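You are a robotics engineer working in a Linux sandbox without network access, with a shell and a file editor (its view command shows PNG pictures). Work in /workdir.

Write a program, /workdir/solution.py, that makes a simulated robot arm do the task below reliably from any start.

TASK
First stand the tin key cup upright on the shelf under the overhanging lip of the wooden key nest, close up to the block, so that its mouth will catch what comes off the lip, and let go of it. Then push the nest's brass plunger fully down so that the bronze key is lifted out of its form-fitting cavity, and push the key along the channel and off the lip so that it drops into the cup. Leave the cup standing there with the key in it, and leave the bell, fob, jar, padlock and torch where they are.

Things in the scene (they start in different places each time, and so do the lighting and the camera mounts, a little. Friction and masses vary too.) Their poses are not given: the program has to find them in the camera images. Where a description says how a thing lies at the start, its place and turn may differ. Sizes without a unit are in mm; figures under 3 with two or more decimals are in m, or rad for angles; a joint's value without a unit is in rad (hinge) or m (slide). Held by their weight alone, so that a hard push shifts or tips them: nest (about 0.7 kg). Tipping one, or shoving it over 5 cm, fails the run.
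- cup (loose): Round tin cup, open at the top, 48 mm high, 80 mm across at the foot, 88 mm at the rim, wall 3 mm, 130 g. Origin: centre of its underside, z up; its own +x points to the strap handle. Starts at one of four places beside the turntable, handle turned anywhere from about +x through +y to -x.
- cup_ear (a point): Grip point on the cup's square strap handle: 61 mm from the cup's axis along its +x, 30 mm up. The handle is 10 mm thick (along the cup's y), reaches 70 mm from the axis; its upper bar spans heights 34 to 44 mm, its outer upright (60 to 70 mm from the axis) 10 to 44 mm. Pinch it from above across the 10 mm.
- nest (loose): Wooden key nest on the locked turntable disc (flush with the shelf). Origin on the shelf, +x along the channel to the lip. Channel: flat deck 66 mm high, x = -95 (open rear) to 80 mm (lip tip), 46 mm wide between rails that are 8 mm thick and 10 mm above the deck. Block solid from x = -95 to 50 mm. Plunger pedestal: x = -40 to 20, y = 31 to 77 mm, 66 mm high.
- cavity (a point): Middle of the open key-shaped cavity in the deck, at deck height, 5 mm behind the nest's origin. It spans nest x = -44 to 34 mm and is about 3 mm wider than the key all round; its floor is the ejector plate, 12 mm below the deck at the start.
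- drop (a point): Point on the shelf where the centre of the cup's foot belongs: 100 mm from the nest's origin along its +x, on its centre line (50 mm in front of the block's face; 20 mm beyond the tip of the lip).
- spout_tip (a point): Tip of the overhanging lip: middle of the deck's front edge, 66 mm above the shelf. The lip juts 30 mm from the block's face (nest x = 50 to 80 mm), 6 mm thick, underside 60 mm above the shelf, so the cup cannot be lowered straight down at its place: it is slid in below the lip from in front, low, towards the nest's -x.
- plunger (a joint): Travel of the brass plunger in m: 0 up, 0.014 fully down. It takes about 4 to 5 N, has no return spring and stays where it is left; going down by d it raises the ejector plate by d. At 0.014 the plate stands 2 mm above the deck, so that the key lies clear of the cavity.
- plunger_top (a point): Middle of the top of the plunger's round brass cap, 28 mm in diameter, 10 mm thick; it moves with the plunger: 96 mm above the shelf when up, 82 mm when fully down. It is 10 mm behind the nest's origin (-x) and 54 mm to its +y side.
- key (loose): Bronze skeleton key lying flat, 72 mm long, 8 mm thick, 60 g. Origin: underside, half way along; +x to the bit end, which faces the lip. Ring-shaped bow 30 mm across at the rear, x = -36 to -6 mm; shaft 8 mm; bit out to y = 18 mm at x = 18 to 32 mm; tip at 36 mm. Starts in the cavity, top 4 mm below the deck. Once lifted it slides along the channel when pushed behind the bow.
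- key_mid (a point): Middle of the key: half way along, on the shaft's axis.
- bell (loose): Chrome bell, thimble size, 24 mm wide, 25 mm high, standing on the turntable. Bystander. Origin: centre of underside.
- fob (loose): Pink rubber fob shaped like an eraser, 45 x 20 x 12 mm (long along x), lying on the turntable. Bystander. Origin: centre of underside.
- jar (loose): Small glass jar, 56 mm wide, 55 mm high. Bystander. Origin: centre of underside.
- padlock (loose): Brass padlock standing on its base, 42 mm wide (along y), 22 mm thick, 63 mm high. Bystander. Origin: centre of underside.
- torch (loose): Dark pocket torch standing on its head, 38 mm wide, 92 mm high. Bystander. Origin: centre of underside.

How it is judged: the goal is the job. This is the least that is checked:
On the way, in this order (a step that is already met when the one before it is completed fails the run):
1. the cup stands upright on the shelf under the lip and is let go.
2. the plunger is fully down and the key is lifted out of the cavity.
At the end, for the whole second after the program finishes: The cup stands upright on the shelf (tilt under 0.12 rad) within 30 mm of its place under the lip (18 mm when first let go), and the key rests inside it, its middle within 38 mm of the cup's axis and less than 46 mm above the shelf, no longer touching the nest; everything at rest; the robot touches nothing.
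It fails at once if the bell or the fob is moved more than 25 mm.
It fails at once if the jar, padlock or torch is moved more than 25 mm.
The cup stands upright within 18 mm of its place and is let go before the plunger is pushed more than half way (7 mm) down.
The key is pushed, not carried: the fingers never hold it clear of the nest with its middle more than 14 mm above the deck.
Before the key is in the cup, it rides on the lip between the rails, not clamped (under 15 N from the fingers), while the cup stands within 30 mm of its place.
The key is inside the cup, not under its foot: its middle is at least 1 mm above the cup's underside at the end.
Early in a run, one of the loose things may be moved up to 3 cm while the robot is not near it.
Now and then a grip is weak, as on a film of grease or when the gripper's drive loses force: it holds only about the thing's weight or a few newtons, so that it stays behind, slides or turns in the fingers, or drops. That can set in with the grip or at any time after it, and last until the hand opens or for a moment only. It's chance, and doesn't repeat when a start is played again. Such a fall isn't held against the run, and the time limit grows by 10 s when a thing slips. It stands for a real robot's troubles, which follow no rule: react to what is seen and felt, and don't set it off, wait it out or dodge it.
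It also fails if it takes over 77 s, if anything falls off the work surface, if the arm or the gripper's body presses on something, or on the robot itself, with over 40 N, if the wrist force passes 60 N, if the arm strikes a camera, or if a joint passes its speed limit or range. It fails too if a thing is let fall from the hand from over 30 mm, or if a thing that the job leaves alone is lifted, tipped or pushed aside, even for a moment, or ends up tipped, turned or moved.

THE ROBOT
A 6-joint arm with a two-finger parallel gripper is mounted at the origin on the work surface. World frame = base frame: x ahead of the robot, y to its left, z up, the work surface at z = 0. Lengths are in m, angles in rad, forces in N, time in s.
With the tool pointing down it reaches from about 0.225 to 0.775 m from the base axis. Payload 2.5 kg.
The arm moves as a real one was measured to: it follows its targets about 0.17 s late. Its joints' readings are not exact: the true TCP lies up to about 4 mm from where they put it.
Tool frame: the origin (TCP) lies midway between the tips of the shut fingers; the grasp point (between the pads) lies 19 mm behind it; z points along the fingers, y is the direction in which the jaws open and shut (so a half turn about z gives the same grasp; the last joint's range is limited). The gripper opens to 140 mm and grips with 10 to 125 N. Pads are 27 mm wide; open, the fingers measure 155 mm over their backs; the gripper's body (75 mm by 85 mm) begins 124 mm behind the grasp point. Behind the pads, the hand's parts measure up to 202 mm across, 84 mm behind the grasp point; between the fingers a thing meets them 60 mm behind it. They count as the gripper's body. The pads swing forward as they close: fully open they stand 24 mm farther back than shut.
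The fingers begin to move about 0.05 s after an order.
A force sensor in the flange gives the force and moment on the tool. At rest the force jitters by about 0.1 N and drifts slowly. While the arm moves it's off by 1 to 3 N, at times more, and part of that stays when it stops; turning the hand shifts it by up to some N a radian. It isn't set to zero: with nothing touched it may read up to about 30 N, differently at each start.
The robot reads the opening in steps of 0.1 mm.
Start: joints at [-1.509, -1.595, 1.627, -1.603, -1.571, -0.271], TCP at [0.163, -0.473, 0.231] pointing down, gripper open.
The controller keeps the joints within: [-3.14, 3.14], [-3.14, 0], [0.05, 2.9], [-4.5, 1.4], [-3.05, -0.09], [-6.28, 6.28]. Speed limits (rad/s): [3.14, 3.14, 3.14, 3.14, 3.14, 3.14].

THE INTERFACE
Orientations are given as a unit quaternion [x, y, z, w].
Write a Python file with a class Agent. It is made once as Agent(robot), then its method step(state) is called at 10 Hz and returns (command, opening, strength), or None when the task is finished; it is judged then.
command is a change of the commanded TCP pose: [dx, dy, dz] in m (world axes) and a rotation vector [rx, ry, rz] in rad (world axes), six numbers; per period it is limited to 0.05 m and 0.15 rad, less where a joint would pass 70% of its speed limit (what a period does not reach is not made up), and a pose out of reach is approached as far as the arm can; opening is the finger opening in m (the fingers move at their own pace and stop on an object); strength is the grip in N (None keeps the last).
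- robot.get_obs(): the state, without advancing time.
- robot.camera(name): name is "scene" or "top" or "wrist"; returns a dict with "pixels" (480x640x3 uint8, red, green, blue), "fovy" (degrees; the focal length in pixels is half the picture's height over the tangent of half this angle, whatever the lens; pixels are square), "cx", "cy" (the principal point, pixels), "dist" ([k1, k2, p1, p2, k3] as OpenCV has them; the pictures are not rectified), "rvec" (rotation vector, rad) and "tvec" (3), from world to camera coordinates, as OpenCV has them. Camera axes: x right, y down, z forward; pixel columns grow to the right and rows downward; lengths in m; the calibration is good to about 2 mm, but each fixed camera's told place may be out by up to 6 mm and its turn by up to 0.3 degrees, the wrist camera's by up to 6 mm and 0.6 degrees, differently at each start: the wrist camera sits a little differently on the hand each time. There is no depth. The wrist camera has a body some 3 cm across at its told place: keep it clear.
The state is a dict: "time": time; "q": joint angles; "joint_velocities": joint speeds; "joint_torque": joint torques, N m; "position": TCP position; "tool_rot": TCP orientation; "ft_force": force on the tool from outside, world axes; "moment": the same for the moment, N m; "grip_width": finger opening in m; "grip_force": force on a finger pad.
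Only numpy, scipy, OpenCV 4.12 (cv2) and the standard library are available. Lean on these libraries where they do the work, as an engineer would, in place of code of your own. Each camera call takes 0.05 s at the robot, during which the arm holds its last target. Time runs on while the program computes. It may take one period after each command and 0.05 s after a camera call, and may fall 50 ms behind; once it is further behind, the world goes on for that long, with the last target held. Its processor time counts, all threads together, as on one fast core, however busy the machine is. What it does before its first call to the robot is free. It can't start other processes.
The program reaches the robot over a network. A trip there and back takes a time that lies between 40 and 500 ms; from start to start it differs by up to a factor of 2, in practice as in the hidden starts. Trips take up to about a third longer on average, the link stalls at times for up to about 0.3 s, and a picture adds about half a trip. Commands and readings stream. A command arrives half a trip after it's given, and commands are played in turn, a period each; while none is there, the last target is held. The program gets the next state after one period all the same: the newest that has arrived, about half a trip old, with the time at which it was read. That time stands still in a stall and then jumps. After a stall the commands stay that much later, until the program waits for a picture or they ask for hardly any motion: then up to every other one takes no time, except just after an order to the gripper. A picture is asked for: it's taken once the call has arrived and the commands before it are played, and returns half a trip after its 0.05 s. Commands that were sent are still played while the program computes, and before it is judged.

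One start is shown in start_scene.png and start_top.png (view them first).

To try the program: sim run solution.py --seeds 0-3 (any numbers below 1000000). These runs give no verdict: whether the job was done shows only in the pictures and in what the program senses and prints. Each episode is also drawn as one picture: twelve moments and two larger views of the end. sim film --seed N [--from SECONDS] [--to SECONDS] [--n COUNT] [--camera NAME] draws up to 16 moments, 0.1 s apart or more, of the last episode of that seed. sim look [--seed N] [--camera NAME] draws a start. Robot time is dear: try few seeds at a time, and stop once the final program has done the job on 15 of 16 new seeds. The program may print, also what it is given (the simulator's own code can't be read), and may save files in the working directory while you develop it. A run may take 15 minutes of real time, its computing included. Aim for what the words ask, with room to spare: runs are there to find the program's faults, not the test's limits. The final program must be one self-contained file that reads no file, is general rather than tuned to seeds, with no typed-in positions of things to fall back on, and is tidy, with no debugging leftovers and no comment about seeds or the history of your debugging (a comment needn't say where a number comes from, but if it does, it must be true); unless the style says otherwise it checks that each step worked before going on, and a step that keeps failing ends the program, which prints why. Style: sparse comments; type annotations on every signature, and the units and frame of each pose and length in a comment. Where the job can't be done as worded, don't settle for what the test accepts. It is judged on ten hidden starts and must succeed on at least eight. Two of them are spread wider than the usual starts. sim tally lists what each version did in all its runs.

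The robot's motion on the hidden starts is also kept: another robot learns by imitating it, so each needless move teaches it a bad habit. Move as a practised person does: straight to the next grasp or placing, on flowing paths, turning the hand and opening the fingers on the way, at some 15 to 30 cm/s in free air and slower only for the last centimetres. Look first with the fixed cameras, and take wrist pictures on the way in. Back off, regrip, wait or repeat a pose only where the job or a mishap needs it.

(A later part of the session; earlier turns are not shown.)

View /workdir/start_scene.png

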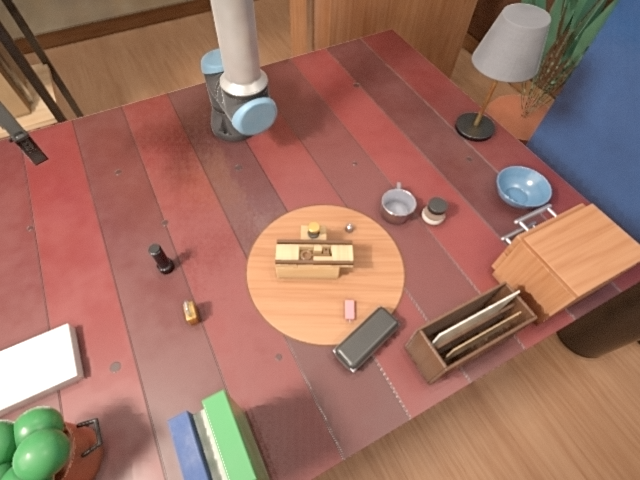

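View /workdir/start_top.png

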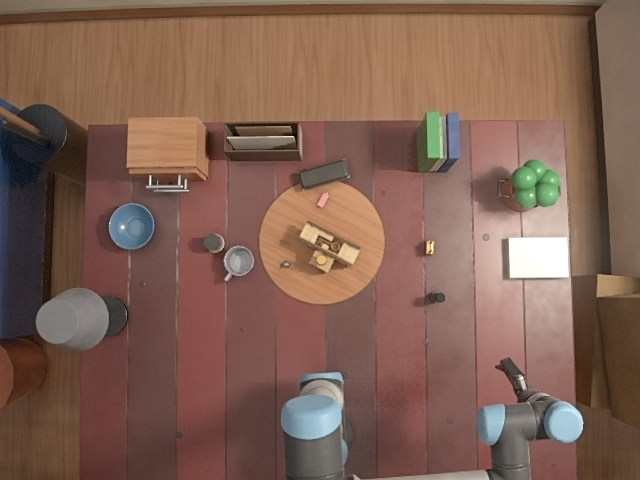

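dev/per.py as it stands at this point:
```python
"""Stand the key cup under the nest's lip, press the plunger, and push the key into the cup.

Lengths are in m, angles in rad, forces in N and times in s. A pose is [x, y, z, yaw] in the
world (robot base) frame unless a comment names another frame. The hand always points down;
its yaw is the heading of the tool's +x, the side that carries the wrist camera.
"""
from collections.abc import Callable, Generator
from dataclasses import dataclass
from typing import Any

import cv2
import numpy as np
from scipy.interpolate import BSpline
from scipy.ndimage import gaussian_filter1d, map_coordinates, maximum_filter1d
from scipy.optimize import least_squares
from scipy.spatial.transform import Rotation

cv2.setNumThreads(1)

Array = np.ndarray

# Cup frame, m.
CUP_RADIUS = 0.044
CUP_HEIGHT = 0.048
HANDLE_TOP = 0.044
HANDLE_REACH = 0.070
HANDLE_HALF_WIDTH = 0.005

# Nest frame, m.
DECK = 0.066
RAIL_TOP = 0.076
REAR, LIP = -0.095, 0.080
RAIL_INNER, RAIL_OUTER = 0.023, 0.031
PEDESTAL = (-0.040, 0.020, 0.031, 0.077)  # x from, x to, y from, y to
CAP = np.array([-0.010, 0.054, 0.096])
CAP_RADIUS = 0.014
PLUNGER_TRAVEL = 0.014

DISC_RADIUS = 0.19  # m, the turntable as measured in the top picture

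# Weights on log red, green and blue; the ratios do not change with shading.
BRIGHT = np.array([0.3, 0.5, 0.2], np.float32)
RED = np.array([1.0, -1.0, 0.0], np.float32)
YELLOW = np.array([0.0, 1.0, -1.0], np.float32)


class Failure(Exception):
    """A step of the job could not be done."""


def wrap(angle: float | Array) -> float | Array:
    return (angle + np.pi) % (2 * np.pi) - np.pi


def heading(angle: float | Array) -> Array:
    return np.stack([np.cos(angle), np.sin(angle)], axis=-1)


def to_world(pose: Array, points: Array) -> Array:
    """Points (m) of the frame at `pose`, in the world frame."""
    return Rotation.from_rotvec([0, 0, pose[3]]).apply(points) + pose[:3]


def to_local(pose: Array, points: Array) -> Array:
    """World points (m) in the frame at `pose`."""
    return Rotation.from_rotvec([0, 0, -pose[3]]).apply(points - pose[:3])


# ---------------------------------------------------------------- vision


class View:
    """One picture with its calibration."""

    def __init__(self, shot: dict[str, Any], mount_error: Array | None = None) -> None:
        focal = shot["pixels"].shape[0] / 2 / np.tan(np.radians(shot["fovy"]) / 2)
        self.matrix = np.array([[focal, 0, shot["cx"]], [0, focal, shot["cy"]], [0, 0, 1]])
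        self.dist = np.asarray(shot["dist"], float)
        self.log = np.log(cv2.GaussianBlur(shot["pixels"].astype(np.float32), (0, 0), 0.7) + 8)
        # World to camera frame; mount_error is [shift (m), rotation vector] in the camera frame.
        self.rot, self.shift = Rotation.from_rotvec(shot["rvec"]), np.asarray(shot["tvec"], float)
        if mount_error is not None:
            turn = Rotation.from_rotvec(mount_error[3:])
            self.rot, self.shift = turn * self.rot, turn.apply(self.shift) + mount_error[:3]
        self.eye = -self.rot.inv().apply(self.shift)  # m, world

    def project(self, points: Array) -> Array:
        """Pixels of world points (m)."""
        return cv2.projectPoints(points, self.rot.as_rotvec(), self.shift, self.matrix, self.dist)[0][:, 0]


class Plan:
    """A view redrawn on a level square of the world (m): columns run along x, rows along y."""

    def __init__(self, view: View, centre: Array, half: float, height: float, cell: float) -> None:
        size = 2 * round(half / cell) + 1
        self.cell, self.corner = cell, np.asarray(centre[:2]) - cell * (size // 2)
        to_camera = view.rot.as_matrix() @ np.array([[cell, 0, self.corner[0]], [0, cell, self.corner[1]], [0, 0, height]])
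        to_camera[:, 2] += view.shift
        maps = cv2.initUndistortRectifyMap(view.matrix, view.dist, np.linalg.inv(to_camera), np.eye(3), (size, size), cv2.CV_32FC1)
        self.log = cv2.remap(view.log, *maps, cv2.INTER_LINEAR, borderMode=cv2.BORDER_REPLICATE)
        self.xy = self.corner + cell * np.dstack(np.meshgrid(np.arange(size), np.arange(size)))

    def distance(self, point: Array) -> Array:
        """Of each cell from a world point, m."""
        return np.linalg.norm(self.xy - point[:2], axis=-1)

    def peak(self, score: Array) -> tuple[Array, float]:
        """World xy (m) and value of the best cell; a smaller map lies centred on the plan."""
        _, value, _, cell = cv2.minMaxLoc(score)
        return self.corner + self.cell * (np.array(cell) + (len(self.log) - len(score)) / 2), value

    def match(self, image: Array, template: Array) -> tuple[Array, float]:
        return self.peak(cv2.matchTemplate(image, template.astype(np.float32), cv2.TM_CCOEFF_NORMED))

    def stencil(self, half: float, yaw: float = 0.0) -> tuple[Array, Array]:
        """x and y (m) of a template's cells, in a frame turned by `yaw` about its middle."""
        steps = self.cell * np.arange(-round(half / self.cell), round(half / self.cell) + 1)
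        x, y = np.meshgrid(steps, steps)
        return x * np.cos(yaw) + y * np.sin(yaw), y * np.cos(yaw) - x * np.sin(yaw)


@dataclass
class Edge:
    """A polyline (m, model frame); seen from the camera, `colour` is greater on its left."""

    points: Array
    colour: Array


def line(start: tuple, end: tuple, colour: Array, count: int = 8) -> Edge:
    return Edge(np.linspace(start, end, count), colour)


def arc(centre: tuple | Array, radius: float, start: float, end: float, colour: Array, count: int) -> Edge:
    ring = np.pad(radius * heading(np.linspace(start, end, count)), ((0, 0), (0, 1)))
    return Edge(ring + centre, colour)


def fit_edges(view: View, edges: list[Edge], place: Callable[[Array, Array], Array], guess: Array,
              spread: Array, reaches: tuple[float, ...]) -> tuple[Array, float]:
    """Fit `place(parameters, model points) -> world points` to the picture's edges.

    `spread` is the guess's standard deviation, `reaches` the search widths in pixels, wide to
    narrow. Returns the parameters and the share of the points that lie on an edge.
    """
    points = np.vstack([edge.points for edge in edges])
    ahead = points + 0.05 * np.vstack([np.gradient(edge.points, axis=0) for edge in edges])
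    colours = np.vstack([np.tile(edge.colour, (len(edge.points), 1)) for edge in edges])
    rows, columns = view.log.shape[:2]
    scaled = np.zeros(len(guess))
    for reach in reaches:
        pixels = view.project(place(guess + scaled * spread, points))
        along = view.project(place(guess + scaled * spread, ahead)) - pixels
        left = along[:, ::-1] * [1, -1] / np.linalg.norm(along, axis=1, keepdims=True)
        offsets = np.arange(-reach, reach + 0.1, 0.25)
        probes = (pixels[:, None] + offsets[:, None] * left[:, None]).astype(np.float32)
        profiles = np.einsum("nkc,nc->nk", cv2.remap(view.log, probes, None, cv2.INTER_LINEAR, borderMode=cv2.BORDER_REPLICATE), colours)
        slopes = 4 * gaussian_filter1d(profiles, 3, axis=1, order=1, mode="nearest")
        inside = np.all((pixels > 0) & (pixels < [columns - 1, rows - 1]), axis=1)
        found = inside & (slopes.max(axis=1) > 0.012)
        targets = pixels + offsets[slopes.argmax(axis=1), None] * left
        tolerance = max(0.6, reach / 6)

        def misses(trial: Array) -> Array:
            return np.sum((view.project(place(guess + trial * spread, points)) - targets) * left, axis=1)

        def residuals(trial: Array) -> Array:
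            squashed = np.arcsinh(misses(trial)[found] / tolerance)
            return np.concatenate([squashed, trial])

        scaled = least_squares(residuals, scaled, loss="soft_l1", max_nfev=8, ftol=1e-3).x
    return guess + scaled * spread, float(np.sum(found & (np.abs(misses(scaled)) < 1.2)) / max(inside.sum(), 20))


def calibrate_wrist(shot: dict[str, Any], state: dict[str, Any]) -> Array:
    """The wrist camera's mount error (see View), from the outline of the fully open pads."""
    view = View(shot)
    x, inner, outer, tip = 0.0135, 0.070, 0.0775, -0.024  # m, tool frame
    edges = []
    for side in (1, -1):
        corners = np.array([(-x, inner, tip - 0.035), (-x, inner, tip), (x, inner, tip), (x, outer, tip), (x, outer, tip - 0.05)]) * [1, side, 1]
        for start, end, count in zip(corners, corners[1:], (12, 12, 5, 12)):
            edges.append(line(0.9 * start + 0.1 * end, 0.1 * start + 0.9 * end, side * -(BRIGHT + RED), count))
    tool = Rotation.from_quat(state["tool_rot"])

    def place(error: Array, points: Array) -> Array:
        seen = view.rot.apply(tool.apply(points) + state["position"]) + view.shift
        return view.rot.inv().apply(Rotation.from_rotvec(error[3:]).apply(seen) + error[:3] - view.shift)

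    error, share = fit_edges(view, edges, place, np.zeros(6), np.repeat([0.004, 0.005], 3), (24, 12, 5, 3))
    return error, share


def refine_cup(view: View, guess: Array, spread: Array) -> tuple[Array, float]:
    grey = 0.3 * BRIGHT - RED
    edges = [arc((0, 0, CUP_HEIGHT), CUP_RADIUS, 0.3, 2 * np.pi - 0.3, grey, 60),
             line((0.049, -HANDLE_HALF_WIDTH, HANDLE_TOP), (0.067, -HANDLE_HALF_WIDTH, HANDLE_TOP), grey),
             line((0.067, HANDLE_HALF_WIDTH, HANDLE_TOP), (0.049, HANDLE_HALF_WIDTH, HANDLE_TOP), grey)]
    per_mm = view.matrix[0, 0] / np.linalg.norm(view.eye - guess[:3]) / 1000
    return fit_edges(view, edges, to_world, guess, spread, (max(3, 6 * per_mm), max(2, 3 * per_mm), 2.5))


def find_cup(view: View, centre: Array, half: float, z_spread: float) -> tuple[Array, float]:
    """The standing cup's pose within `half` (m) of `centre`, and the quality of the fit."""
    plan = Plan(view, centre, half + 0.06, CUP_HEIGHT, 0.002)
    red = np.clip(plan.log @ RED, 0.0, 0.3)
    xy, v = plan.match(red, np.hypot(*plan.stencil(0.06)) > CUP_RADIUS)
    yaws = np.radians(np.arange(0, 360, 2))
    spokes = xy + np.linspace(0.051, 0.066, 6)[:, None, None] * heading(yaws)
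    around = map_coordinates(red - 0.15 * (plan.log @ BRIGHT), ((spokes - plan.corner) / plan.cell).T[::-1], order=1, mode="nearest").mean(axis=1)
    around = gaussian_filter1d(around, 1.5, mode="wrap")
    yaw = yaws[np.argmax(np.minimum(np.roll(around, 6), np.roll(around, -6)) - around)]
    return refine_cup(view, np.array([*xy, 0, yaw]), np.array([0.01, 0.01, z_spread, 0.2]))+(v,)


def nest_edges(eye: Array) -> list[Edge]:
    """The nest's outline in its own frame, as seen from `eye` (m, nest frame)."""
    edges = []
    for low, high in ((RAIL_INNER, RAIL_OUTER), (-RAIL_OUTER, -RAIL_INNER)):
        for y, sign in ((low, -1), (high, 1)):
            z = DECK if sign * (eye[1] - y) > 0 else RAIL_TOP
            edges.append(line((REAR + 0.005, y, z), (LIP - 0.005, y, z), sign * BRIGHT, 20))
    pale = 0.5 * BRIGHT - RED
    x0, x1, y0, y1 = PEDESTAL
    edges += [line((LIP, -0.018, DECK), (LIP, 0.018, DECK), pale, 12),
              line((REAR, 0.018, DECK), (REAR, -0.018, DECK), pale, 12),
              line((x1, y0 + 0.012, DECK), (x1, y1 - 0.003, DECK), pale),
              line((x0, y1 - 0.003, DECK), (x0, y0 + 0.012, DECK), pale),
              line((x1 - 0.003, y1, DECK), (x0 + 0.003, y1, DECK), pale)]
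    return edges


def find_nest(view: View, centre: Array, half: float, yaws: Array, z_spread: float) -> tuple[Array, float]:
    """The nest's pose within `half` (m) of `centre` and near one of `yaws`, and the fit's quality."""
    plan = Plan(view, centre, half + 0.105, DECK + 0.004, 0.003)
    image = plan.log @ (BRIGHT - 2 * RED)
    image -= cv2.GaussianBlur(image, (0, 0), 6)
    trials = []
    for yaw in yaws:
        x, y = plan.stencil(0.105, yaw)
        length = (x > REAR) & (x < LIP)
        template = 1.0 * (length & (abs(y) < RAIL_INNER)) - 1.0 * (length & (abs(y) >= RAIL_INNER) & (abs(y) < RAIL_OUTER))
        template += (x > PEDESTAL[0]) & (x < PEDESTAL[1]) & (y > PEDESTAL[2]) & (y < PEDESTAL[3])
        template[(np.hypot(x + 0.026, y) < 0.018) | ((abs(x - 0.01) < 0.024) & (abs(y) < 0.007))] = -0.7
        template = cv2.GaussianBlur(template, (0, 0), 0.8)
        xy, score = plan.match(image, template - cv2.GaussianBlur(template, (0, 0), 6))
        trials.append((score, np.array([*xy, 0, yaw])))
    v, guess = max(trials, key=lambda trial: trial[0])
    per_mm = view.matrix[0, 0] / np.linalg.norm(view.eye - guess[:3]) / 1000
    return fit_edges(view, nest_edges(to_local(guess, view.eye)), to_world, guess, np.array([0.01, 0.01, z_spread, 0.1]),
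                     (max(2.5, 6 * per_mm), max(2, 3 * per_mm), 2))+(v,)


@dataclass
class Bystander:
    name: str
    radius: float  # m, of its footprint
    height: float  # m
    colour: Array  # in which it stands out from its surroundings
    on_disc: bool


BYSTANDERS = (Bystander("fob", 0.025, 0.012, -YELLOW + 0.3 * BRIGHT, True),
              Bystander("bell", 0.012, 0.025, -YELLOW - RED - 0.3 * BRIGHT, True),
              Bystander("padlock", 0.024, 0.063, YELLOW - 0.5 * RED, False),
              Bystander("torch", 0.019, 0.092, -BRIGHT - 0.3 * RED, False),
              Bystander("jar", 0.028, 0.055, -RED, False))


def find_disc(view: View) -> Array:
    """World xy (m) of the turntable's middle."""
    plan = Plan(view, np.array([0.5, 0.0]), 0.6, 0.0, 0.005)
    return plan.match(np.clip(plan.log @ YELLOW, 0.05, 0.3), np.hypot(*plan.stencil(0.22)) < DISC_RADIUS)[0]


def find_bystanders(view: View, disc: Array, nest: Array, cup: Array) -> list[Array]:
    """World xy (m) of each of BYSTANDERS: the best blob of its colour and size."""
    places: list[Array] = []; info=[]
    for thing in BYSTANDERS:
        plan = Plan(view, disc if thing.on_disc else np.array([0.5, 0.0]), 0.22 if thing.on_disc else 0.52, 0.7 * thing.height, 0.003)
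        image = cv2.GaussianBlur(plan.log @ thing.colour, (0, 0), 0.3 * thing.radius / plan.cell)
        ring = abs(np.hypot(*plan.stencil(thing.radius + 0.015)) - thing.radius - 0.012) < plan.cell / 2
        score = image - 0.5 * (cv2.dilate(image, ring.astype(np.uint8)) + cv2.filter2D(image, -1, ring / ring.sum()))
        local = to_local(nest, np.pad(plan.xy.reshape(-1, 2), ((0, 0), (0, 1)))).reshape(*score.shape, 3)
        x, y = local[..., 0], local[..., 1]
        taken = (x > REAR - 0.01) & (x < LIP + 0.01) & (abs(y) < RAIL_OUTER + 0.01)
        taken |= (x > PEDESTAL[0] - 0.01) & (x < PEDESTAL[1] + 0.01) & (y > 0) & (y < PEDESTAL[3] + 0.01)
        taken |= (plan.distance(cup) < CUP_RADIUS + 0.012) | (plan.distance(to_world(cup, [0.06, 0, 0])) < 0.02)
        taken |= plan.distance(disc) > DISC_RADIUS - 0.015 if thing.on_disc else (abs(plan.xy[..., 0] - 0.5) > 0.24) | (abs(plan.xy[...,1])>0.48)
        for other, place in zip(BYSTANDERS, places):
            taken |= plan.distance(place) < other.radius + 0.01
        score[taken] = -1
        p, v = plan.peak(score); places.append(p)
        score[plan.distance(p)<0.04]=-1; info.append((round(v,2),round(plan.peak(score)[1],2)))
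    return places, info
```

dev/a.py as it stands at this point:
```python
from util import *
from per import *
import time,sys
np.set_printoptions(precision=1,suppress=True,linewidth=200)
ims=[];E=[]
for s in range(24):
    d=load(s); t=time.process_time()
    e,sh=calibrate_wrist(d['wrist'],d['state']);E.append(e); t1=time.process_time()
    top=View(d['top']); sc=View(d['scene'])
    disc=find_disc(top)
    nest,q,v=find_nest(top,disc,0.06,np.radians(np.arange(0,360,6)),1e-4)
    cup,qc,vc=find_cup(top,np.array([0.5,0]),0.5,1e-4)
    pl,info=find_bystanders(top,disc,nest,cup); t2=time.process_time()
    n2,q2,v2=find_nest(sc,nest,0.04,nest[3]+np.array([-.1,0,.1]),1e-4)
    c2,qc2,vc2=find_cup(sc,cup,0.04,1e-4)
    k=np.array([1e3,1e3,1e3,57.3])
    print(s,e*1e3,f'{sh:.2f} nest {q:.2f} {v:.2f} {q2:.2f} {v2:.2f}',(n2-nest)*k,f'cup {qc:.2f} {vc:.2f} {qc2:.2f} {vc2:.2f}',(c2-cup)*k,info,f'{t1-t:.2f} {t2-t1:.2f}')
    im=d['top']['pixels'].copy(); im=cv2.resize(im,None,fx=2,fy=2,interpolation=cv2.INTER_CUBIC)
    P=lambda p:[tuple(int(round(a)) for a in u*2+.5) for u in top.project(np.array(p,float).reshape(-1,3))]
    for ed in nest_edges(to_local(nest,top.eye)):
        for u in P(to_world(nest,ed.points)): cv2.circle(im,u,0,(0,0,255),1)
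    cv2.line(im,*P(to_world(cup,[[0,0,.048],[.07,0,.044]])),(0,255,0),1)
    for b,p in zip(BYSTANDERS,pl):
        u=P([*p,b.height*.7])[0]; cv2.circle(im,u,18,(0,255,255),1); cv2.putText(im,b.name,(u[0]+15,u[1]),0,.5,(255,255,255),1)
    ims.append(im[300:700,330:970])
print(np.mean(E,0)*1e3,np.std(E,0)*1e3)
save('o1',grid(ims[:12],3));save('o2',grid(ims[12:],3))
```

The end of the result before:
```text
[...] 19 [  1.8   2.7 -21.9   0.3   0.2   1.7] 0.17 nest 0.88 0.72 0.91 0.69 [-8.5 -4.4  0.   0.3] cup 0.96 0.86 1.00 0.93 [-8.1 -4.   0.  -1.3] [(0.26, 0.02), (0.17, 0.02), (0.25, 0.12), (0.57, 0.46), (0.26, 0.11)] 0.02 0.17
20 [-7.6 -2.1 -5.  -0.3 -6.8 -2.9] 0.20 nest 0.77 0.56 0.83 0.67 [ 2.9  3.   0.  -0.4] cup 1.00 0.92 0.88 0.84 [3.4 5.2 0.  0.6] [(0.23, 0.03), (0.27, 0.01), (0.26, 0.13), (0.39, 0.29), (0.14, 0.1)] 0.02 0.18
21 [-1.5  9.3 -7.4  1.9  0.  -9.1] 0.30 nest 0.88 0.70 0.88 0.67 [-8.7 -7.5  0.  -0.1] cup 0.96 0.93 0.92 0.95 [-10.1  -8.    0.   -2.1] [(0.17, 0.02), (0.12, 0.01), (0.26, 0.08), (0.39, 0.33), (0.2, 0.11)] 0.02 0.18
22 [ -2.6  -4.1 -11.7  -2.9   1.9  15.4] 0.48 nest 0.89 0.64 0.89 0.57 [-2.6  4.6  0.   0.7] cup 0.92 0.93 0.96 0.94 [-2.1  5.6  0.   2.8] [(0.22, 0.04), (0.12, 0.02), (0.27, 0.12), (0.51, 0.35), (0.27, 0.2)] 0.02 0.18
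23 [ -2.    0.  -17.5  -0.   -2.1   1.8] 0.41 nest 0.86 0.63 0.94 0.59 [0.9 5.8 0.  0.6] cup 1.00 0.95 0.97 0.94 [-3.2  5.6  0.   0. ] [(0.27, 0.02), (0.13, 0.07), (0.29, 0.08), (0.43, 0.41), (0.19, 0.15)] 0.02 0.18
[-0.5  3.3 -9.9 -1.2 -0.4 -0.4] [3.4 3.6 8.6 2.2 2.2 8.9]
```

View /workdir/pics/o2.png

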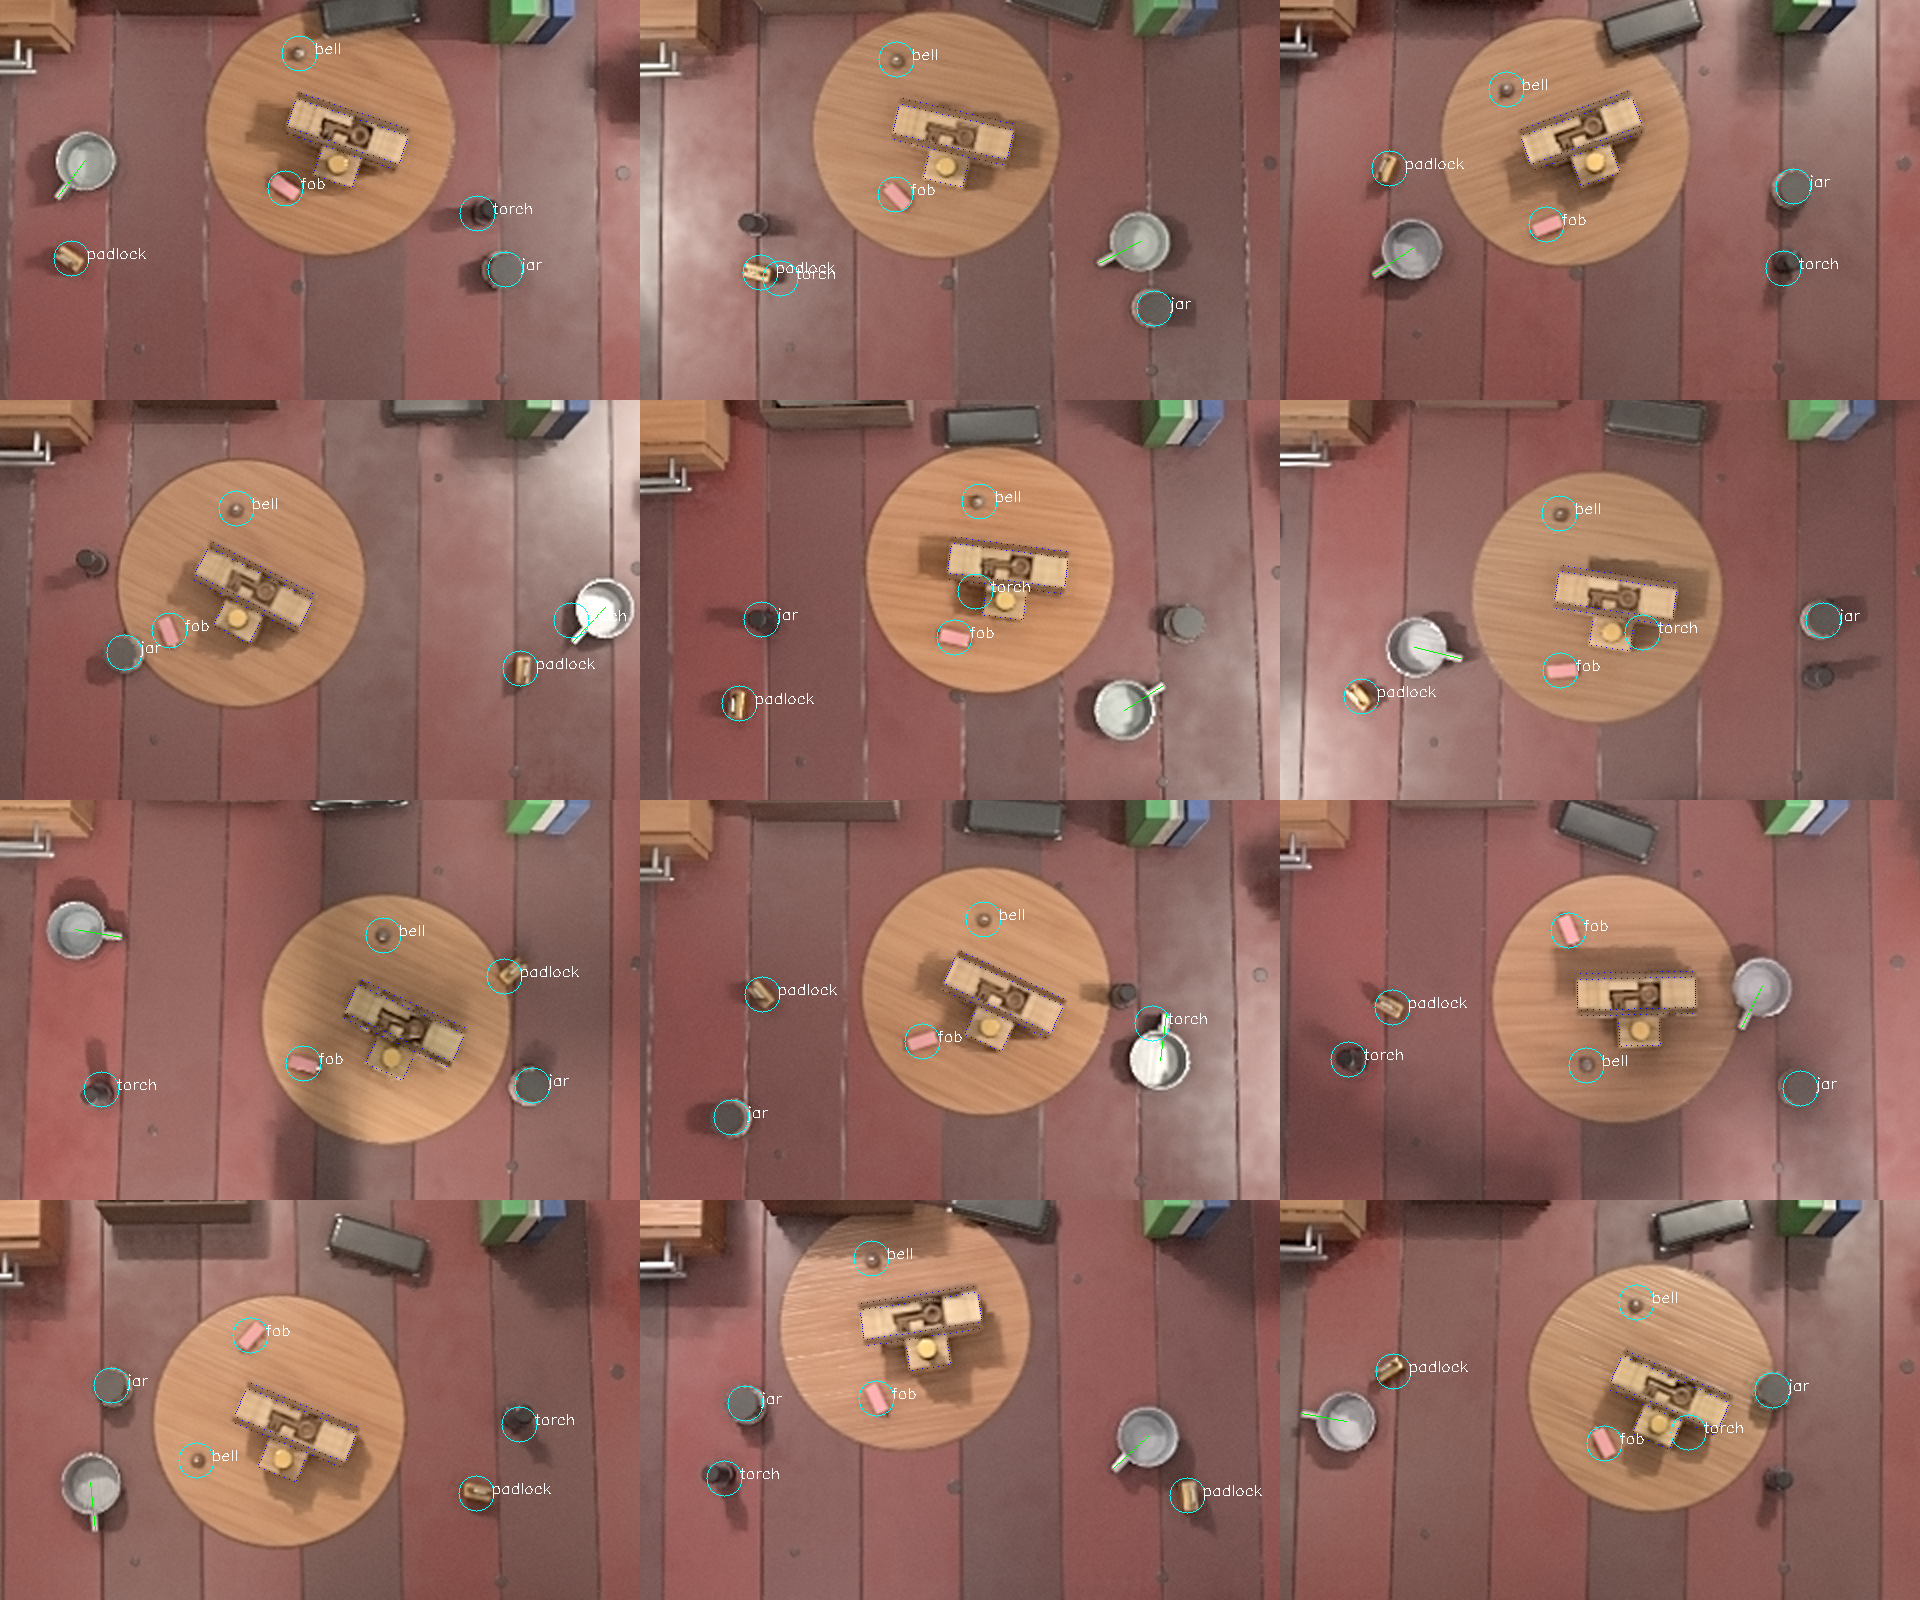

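```bash
cd /workdir/dev; python3 - <<'E'
s=open('per.py').read()
s=s.replace("side * -(BRIGHT + RED), count","side * (BRIGHT + RED), count")
s=s[:s.index("@dataclass\nclass Bystander")]+'''@dataclass
class Bystander:
    name: str
    radius: float  # m, of its footprint
    height: float  # m
    colour: Array  # in which it stands out from its surroundings
    levels: tuple[float, ...]  # m, heights at which its axis shows that colour
    on_disc: bool


BYSTANDERS = (Bystander("fob", 0.025, 0.012, 0.3 * BRIGHT - YELLOW, (0.012,), True),
              Bystander("bell", 0.012, 0.025, -YELLOW - RED - 0.3 * BRIGHT, (0.015,), True),
              Bystander("padlock", 0.024, 0.063, YELLOW - 0.3 * RED, (0.025,), False),
              Bystander("torch", 0.019, 0.092, -BRIGHT - 0.5 * RED + -0.5 * YELLOW, (0.02, 0.05, 0.08), False),
              Bystander("jar", 0.028, 0.055, -RED, (0.055,), False))


def find_disc(view: View) -> Array:
    """World xy (m) of the turntable's middle."""
    plan = Plan(view, np.array([0.5, 0.0]), 0.6, 0.0, 0.005)
    return plan.match(np.clip(plan.log @ YELLOW, 0.05, 0.3), np.hypot(*plan.stencil(0.22)) < DISC_RADIUS)[0]


def standing_out(plan: Plan, thing: Bystander) -> Array:
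    """By how much each cell shows more of the thing's colour than its surroundings."""
    image = plan.log @ thing.colour
    image = np.clip(128 + 80 * (image - np.median(image)), 0, 255)
    ground = cv2.medianBlur(image.astype(np.uint8), 2 * round(2 * thing.radius / plan.cell) + 1)
    return cv2.GaussianBlur(image - ground, (0, 0), 0.3 * thing.radius / plan.cell) / 80


def find_bystanders(views, disc: Array, nest: Array, cup: Array) -> list[Array]:
    """World xy (m) of each of BYSTANDERS: where its colour stands out in both views."""
    places: list[Array] = []; info=[]
    for thing in BYSTANDERS:
        centre, half = (disc, DISC_RADIUS) if thing.on_disc else (np.array([0.5, 0.0]), 0.5)
        scores = []
        for view in views:
            plans = [Plan(view, centre, half, level, 0.004) for level in thing.levels]
            scores.append(np.mean([standing_out(plan, thing) for plan in plans], axis=0))
        plan = plans[0]
        score = np.min(scores, axis=0) + 0.5 * scores[0]
        local = to_local(nest, np.pad(plan.xy.reshape(-1, 2), ((0, 0), (0, 1)))).reshape(*score.shape, 3)
        x, y = local[..., 0], local[..., 1]
        taken = (x > REAR - 0.01) & (x < LIP + 0.01) & (abs(y) < RAIL_OUTER + 0.01)
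        taken |= (x > PEDESTAL[0] - 0.01) & (x < PEDESTAL[1] + 0.01) & (y > 0) & (y < PEDESTAL[3] + 0.01)
        taken |= (plan.distance(cup) < CUP_RADIUS + 0.012) | (plan.distance(to_world(cup, [0.06, 0, 0])) < 0.02)
        taken |= plan.distance(disc) > DISC_RADIUS - 0.015 if thing.on_disc else (abs(plan.xy[..., 0] - 0.5) > 0.24) | (abs(plan.xy[...,1])>0.48)|(plan.distance(disc)<0.12)
        for other, place in zip(BYSTANDERS, places):
            taken |= plan.distance(place) < other.radius + 0.01
        score[taken] = -1
        p, v = plan.peak(score); places.append(p)
        score[plan.distance(p)<0.04]=-1; info.append((round(v,2),round(plan.peak(score)[1],2)))
    return places, info
'''
s=s.replace('''    def project(self''','''    def move(self, offset: Array) -> None:
        """Correct the camera's place, so that all it sees lies `offset` (m, world) farther on."""
        self.eye = self.eye + offset
        self.shift = -self.rot.apply(self.eye)

    def project(self''')
open('per.py','w').write(s)
s=open('a.py').read()
s=s.replace("    pl,info=find_bystanders(top,disc,nest,cup); t2=time.process_time()\n","")
s=s.replace("    k=np.array","    sc.move(nest[:3]-n2[:3]); pl,info=find_bystanders((top,sc),disc,nest,cup); t2=time.process_time()\n    k=np.array")
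s=s.replace("""f'{sh:.2f} nest {q:.2f} {v:.2f} {q2:.2f} {v2:.2f}',(n2-nest)*k,f'cup {qc:.2f} {vc:.2f} {qc2:.2f} {vc2:.2f}',(c2-cup)*k,""","f'{sh:.2f}',")
open('a.py','w').write(s)
E
OMP_NUM_THREADS=1 python3 a.py
```

View /workdir/pics/o2.png

```text
0 [ 1.7  6.4 -3.1  9.9 -1.3 -7.7] 0.70 [(0.39, 0.07), (0.33, 0.29), (0.37, 0.07), (1.23, 0.52), (0.25, 0.25)] 0.02 0.18
1 [-3.6  6.1 -2.5 13.6 -1.5 -4. ] 0.70 [(0.34, 0.05), (0.32, 0.05), (0.44, 0.13), (0.67, 0.52), (0.36, 0.29)] 0.02 0.16
2 [ 1.6  6.3 -1.1  8.3  1.4  2.9] 0.61 [(0.44, 0.05), (0.34, 0.04), (0.33, 0.14), (0.62, 0.44), (0.37, 0.27)] 0.02 0.16
3 [ 0.4  2.7 -5.4  5.1  0.2  0.8] 0.70 [(0.37, 0.16), (0.26, 0.17), (0.34, 0.13), (1.14, 0.31), (0.37, 0.27)] 0.02 0.16
4 [-0.1  0.3  1.3  7.   0.4 -7.3] 0.61 [(0.33, 0.08), (0.37, 0.06), (0.42, 0.11), (0.69, 0.41), (0.21, 0.21)] 0.02 0.17
5 [ 1.7 -0.9 -1.  15.5  0.5  3.1] 0.68 [(0.36, 0.13), (0.26, 0.25), (0.45, 0.11), (0.64, 0.57), (0.4, 0.2)] 0.02 0.16
6 [ 1.6  4.4 -7.1  9.9 -0.1 -5.5] 0.70 [(0.36, 0.06), (0.27, 0.04), (0.37, 0.14), (0.77, 0.37), (0.43, 0.26)] 0.02 0.16
7 [-1.1  2.8 -3.7  2.2  0.3 -6.5] 0.61 [(0.37, 0.14), (0.29, 0.26), (0.42, 0.13), (0.77, 0.41), (0.52, 0.31)] 0.02 0.16
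8 [ 0.2  1.9 -3.7 -1.5 -7.1  0.2] 0.67 [(0.37, 0.09), (0.27, 0.04), (0.39, 0.15), (0.99, 0.42), (0.52, 0.23)] 0.02 0.16
9 [ 2.8  4.8 -3.7 19.9  0.2 -1.9] 0.71 [(0.28, 0.04), (0.32, 0.07), (0.39, 0.14), (1.15, 0.54), (0.42, 0.26)] 0.02 0.16
10 [-3.5  6.5  1.4 16.  -1.8 -4.7] 0.67 [(0.26, 0.03), (0.25, 0.04), (0.39, 0.11), (0.76, 0.43), (0.42, 0.29)] 0.02 0.17
11 [ 2.3  8.9  0.2 19.3  1.5  3.5] 0.66 [(0.49, 0.1), (0.39, 0.05), (0.34, 0.15), (0.9, 0.33), (0.25, 0.25)] 0.02 0.17
12 [-0.7  2.3 -5.6  8.5 -0.7 -1.8] 0.70 [(0.43, 0.13), (0.38, 0.33), (0.43, 0.14), (0.97, 0.36), (0.32, 0.29)] 0.02 0.17
13 [  8.4   0.9  -5.    0.7 -18.   -0.5] 0.63 [(0.34, 0.04), (0.19, 0.06), (0.39, 0.1), (0.86, 0.38), (0.3, 0.18)] 0.02 0.16
14 [ 1.8  6.1 -3.4 11.3 -1.  -4.4] 0.60 [(0.39, 0.06), (0.35, 0.28), (0.44, 0.12), (0.78, 0.5), (0.32, 0.23)] 0.02 0.16
15 [-4.9  2.3 -6.6  3.1 -1.1 -3.6] 0.52 [(0.37, 0.05), (0.28, 0.12), (0.36, 0.1), (0.66, 0.59), (0.37, 0.29)] 0.02 0.17
16 [-0.7  6.1 -3.9  4.1  1.5 -1.1] 0.61 [(0.41, 0.04), (0.37, 0.05), (0.51, 0.1), (0.74, 0.52), (0.31, 0.27)] 0.02 0.17
17 [-0.9  0.7 -6.6 11.9  2.4  5. ] 0.68 [(0.35, 0.04), (0.19, 0.05), (0.4, 0.12), (0.52, 0.52), (0.34, 0.2)] 0.02 0.16
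18 [ 0.7  7.3 -5.7  9.6  1.9  2.8] 0.66 [(0.29, 0.07), (0.34, 0.04), (0.28, 0.11), (0.84, 0.3), (0.3, 0.26)] 0.02 0.17
19 [-1.7  2.8 -1.6  2.5 -4.7 -1.2] 0.63 [(0.4, 0.05), (0.25, 0.05), (0.39, 0.16), (0.67, 0.61), (0.5, 0.27)] 0.02 0.16
20 [  2.7   1.4  -4.7   0.9 -10.8  -6.3] 0.68 [(0.35, 0.07), (0.35, 0.05), (0.37, 0.12), (0.78, 0.46), (0.26, 0.25)] 0.02 0.17
21 [ 0.8  1.2 -4.6  6.8  2.5  5.7] 0.71 [(0.28, 0.04), (0.19, 0.05), (0.42, 0.1), (0.71, 0.47), (0.34, 0.32)] 0.02 0.17
22 [ 1.3  5.3 -0.5 14.4  1.  -0. ] 0.66 [(0.35, 0.06), (0.2, 0.05), (0.42, 0.14), (0.82, 0.31), (0.5, 0.25)] 0.02 0.17
23 [ 1.9  4.1 -7.   1.8 -1.6 -1.5] 0.55 [(0.4, 0.05), (0.2, 0.19), (0.45, 0.09), (0.72, 0.57), (0.31, 0.21)] 0.02 0.17
[ 0.5  3.8 -3.5  8.4 -1.5 -1.4] [2.6 2.5 2.5 5.9 4.6 3.9]
```

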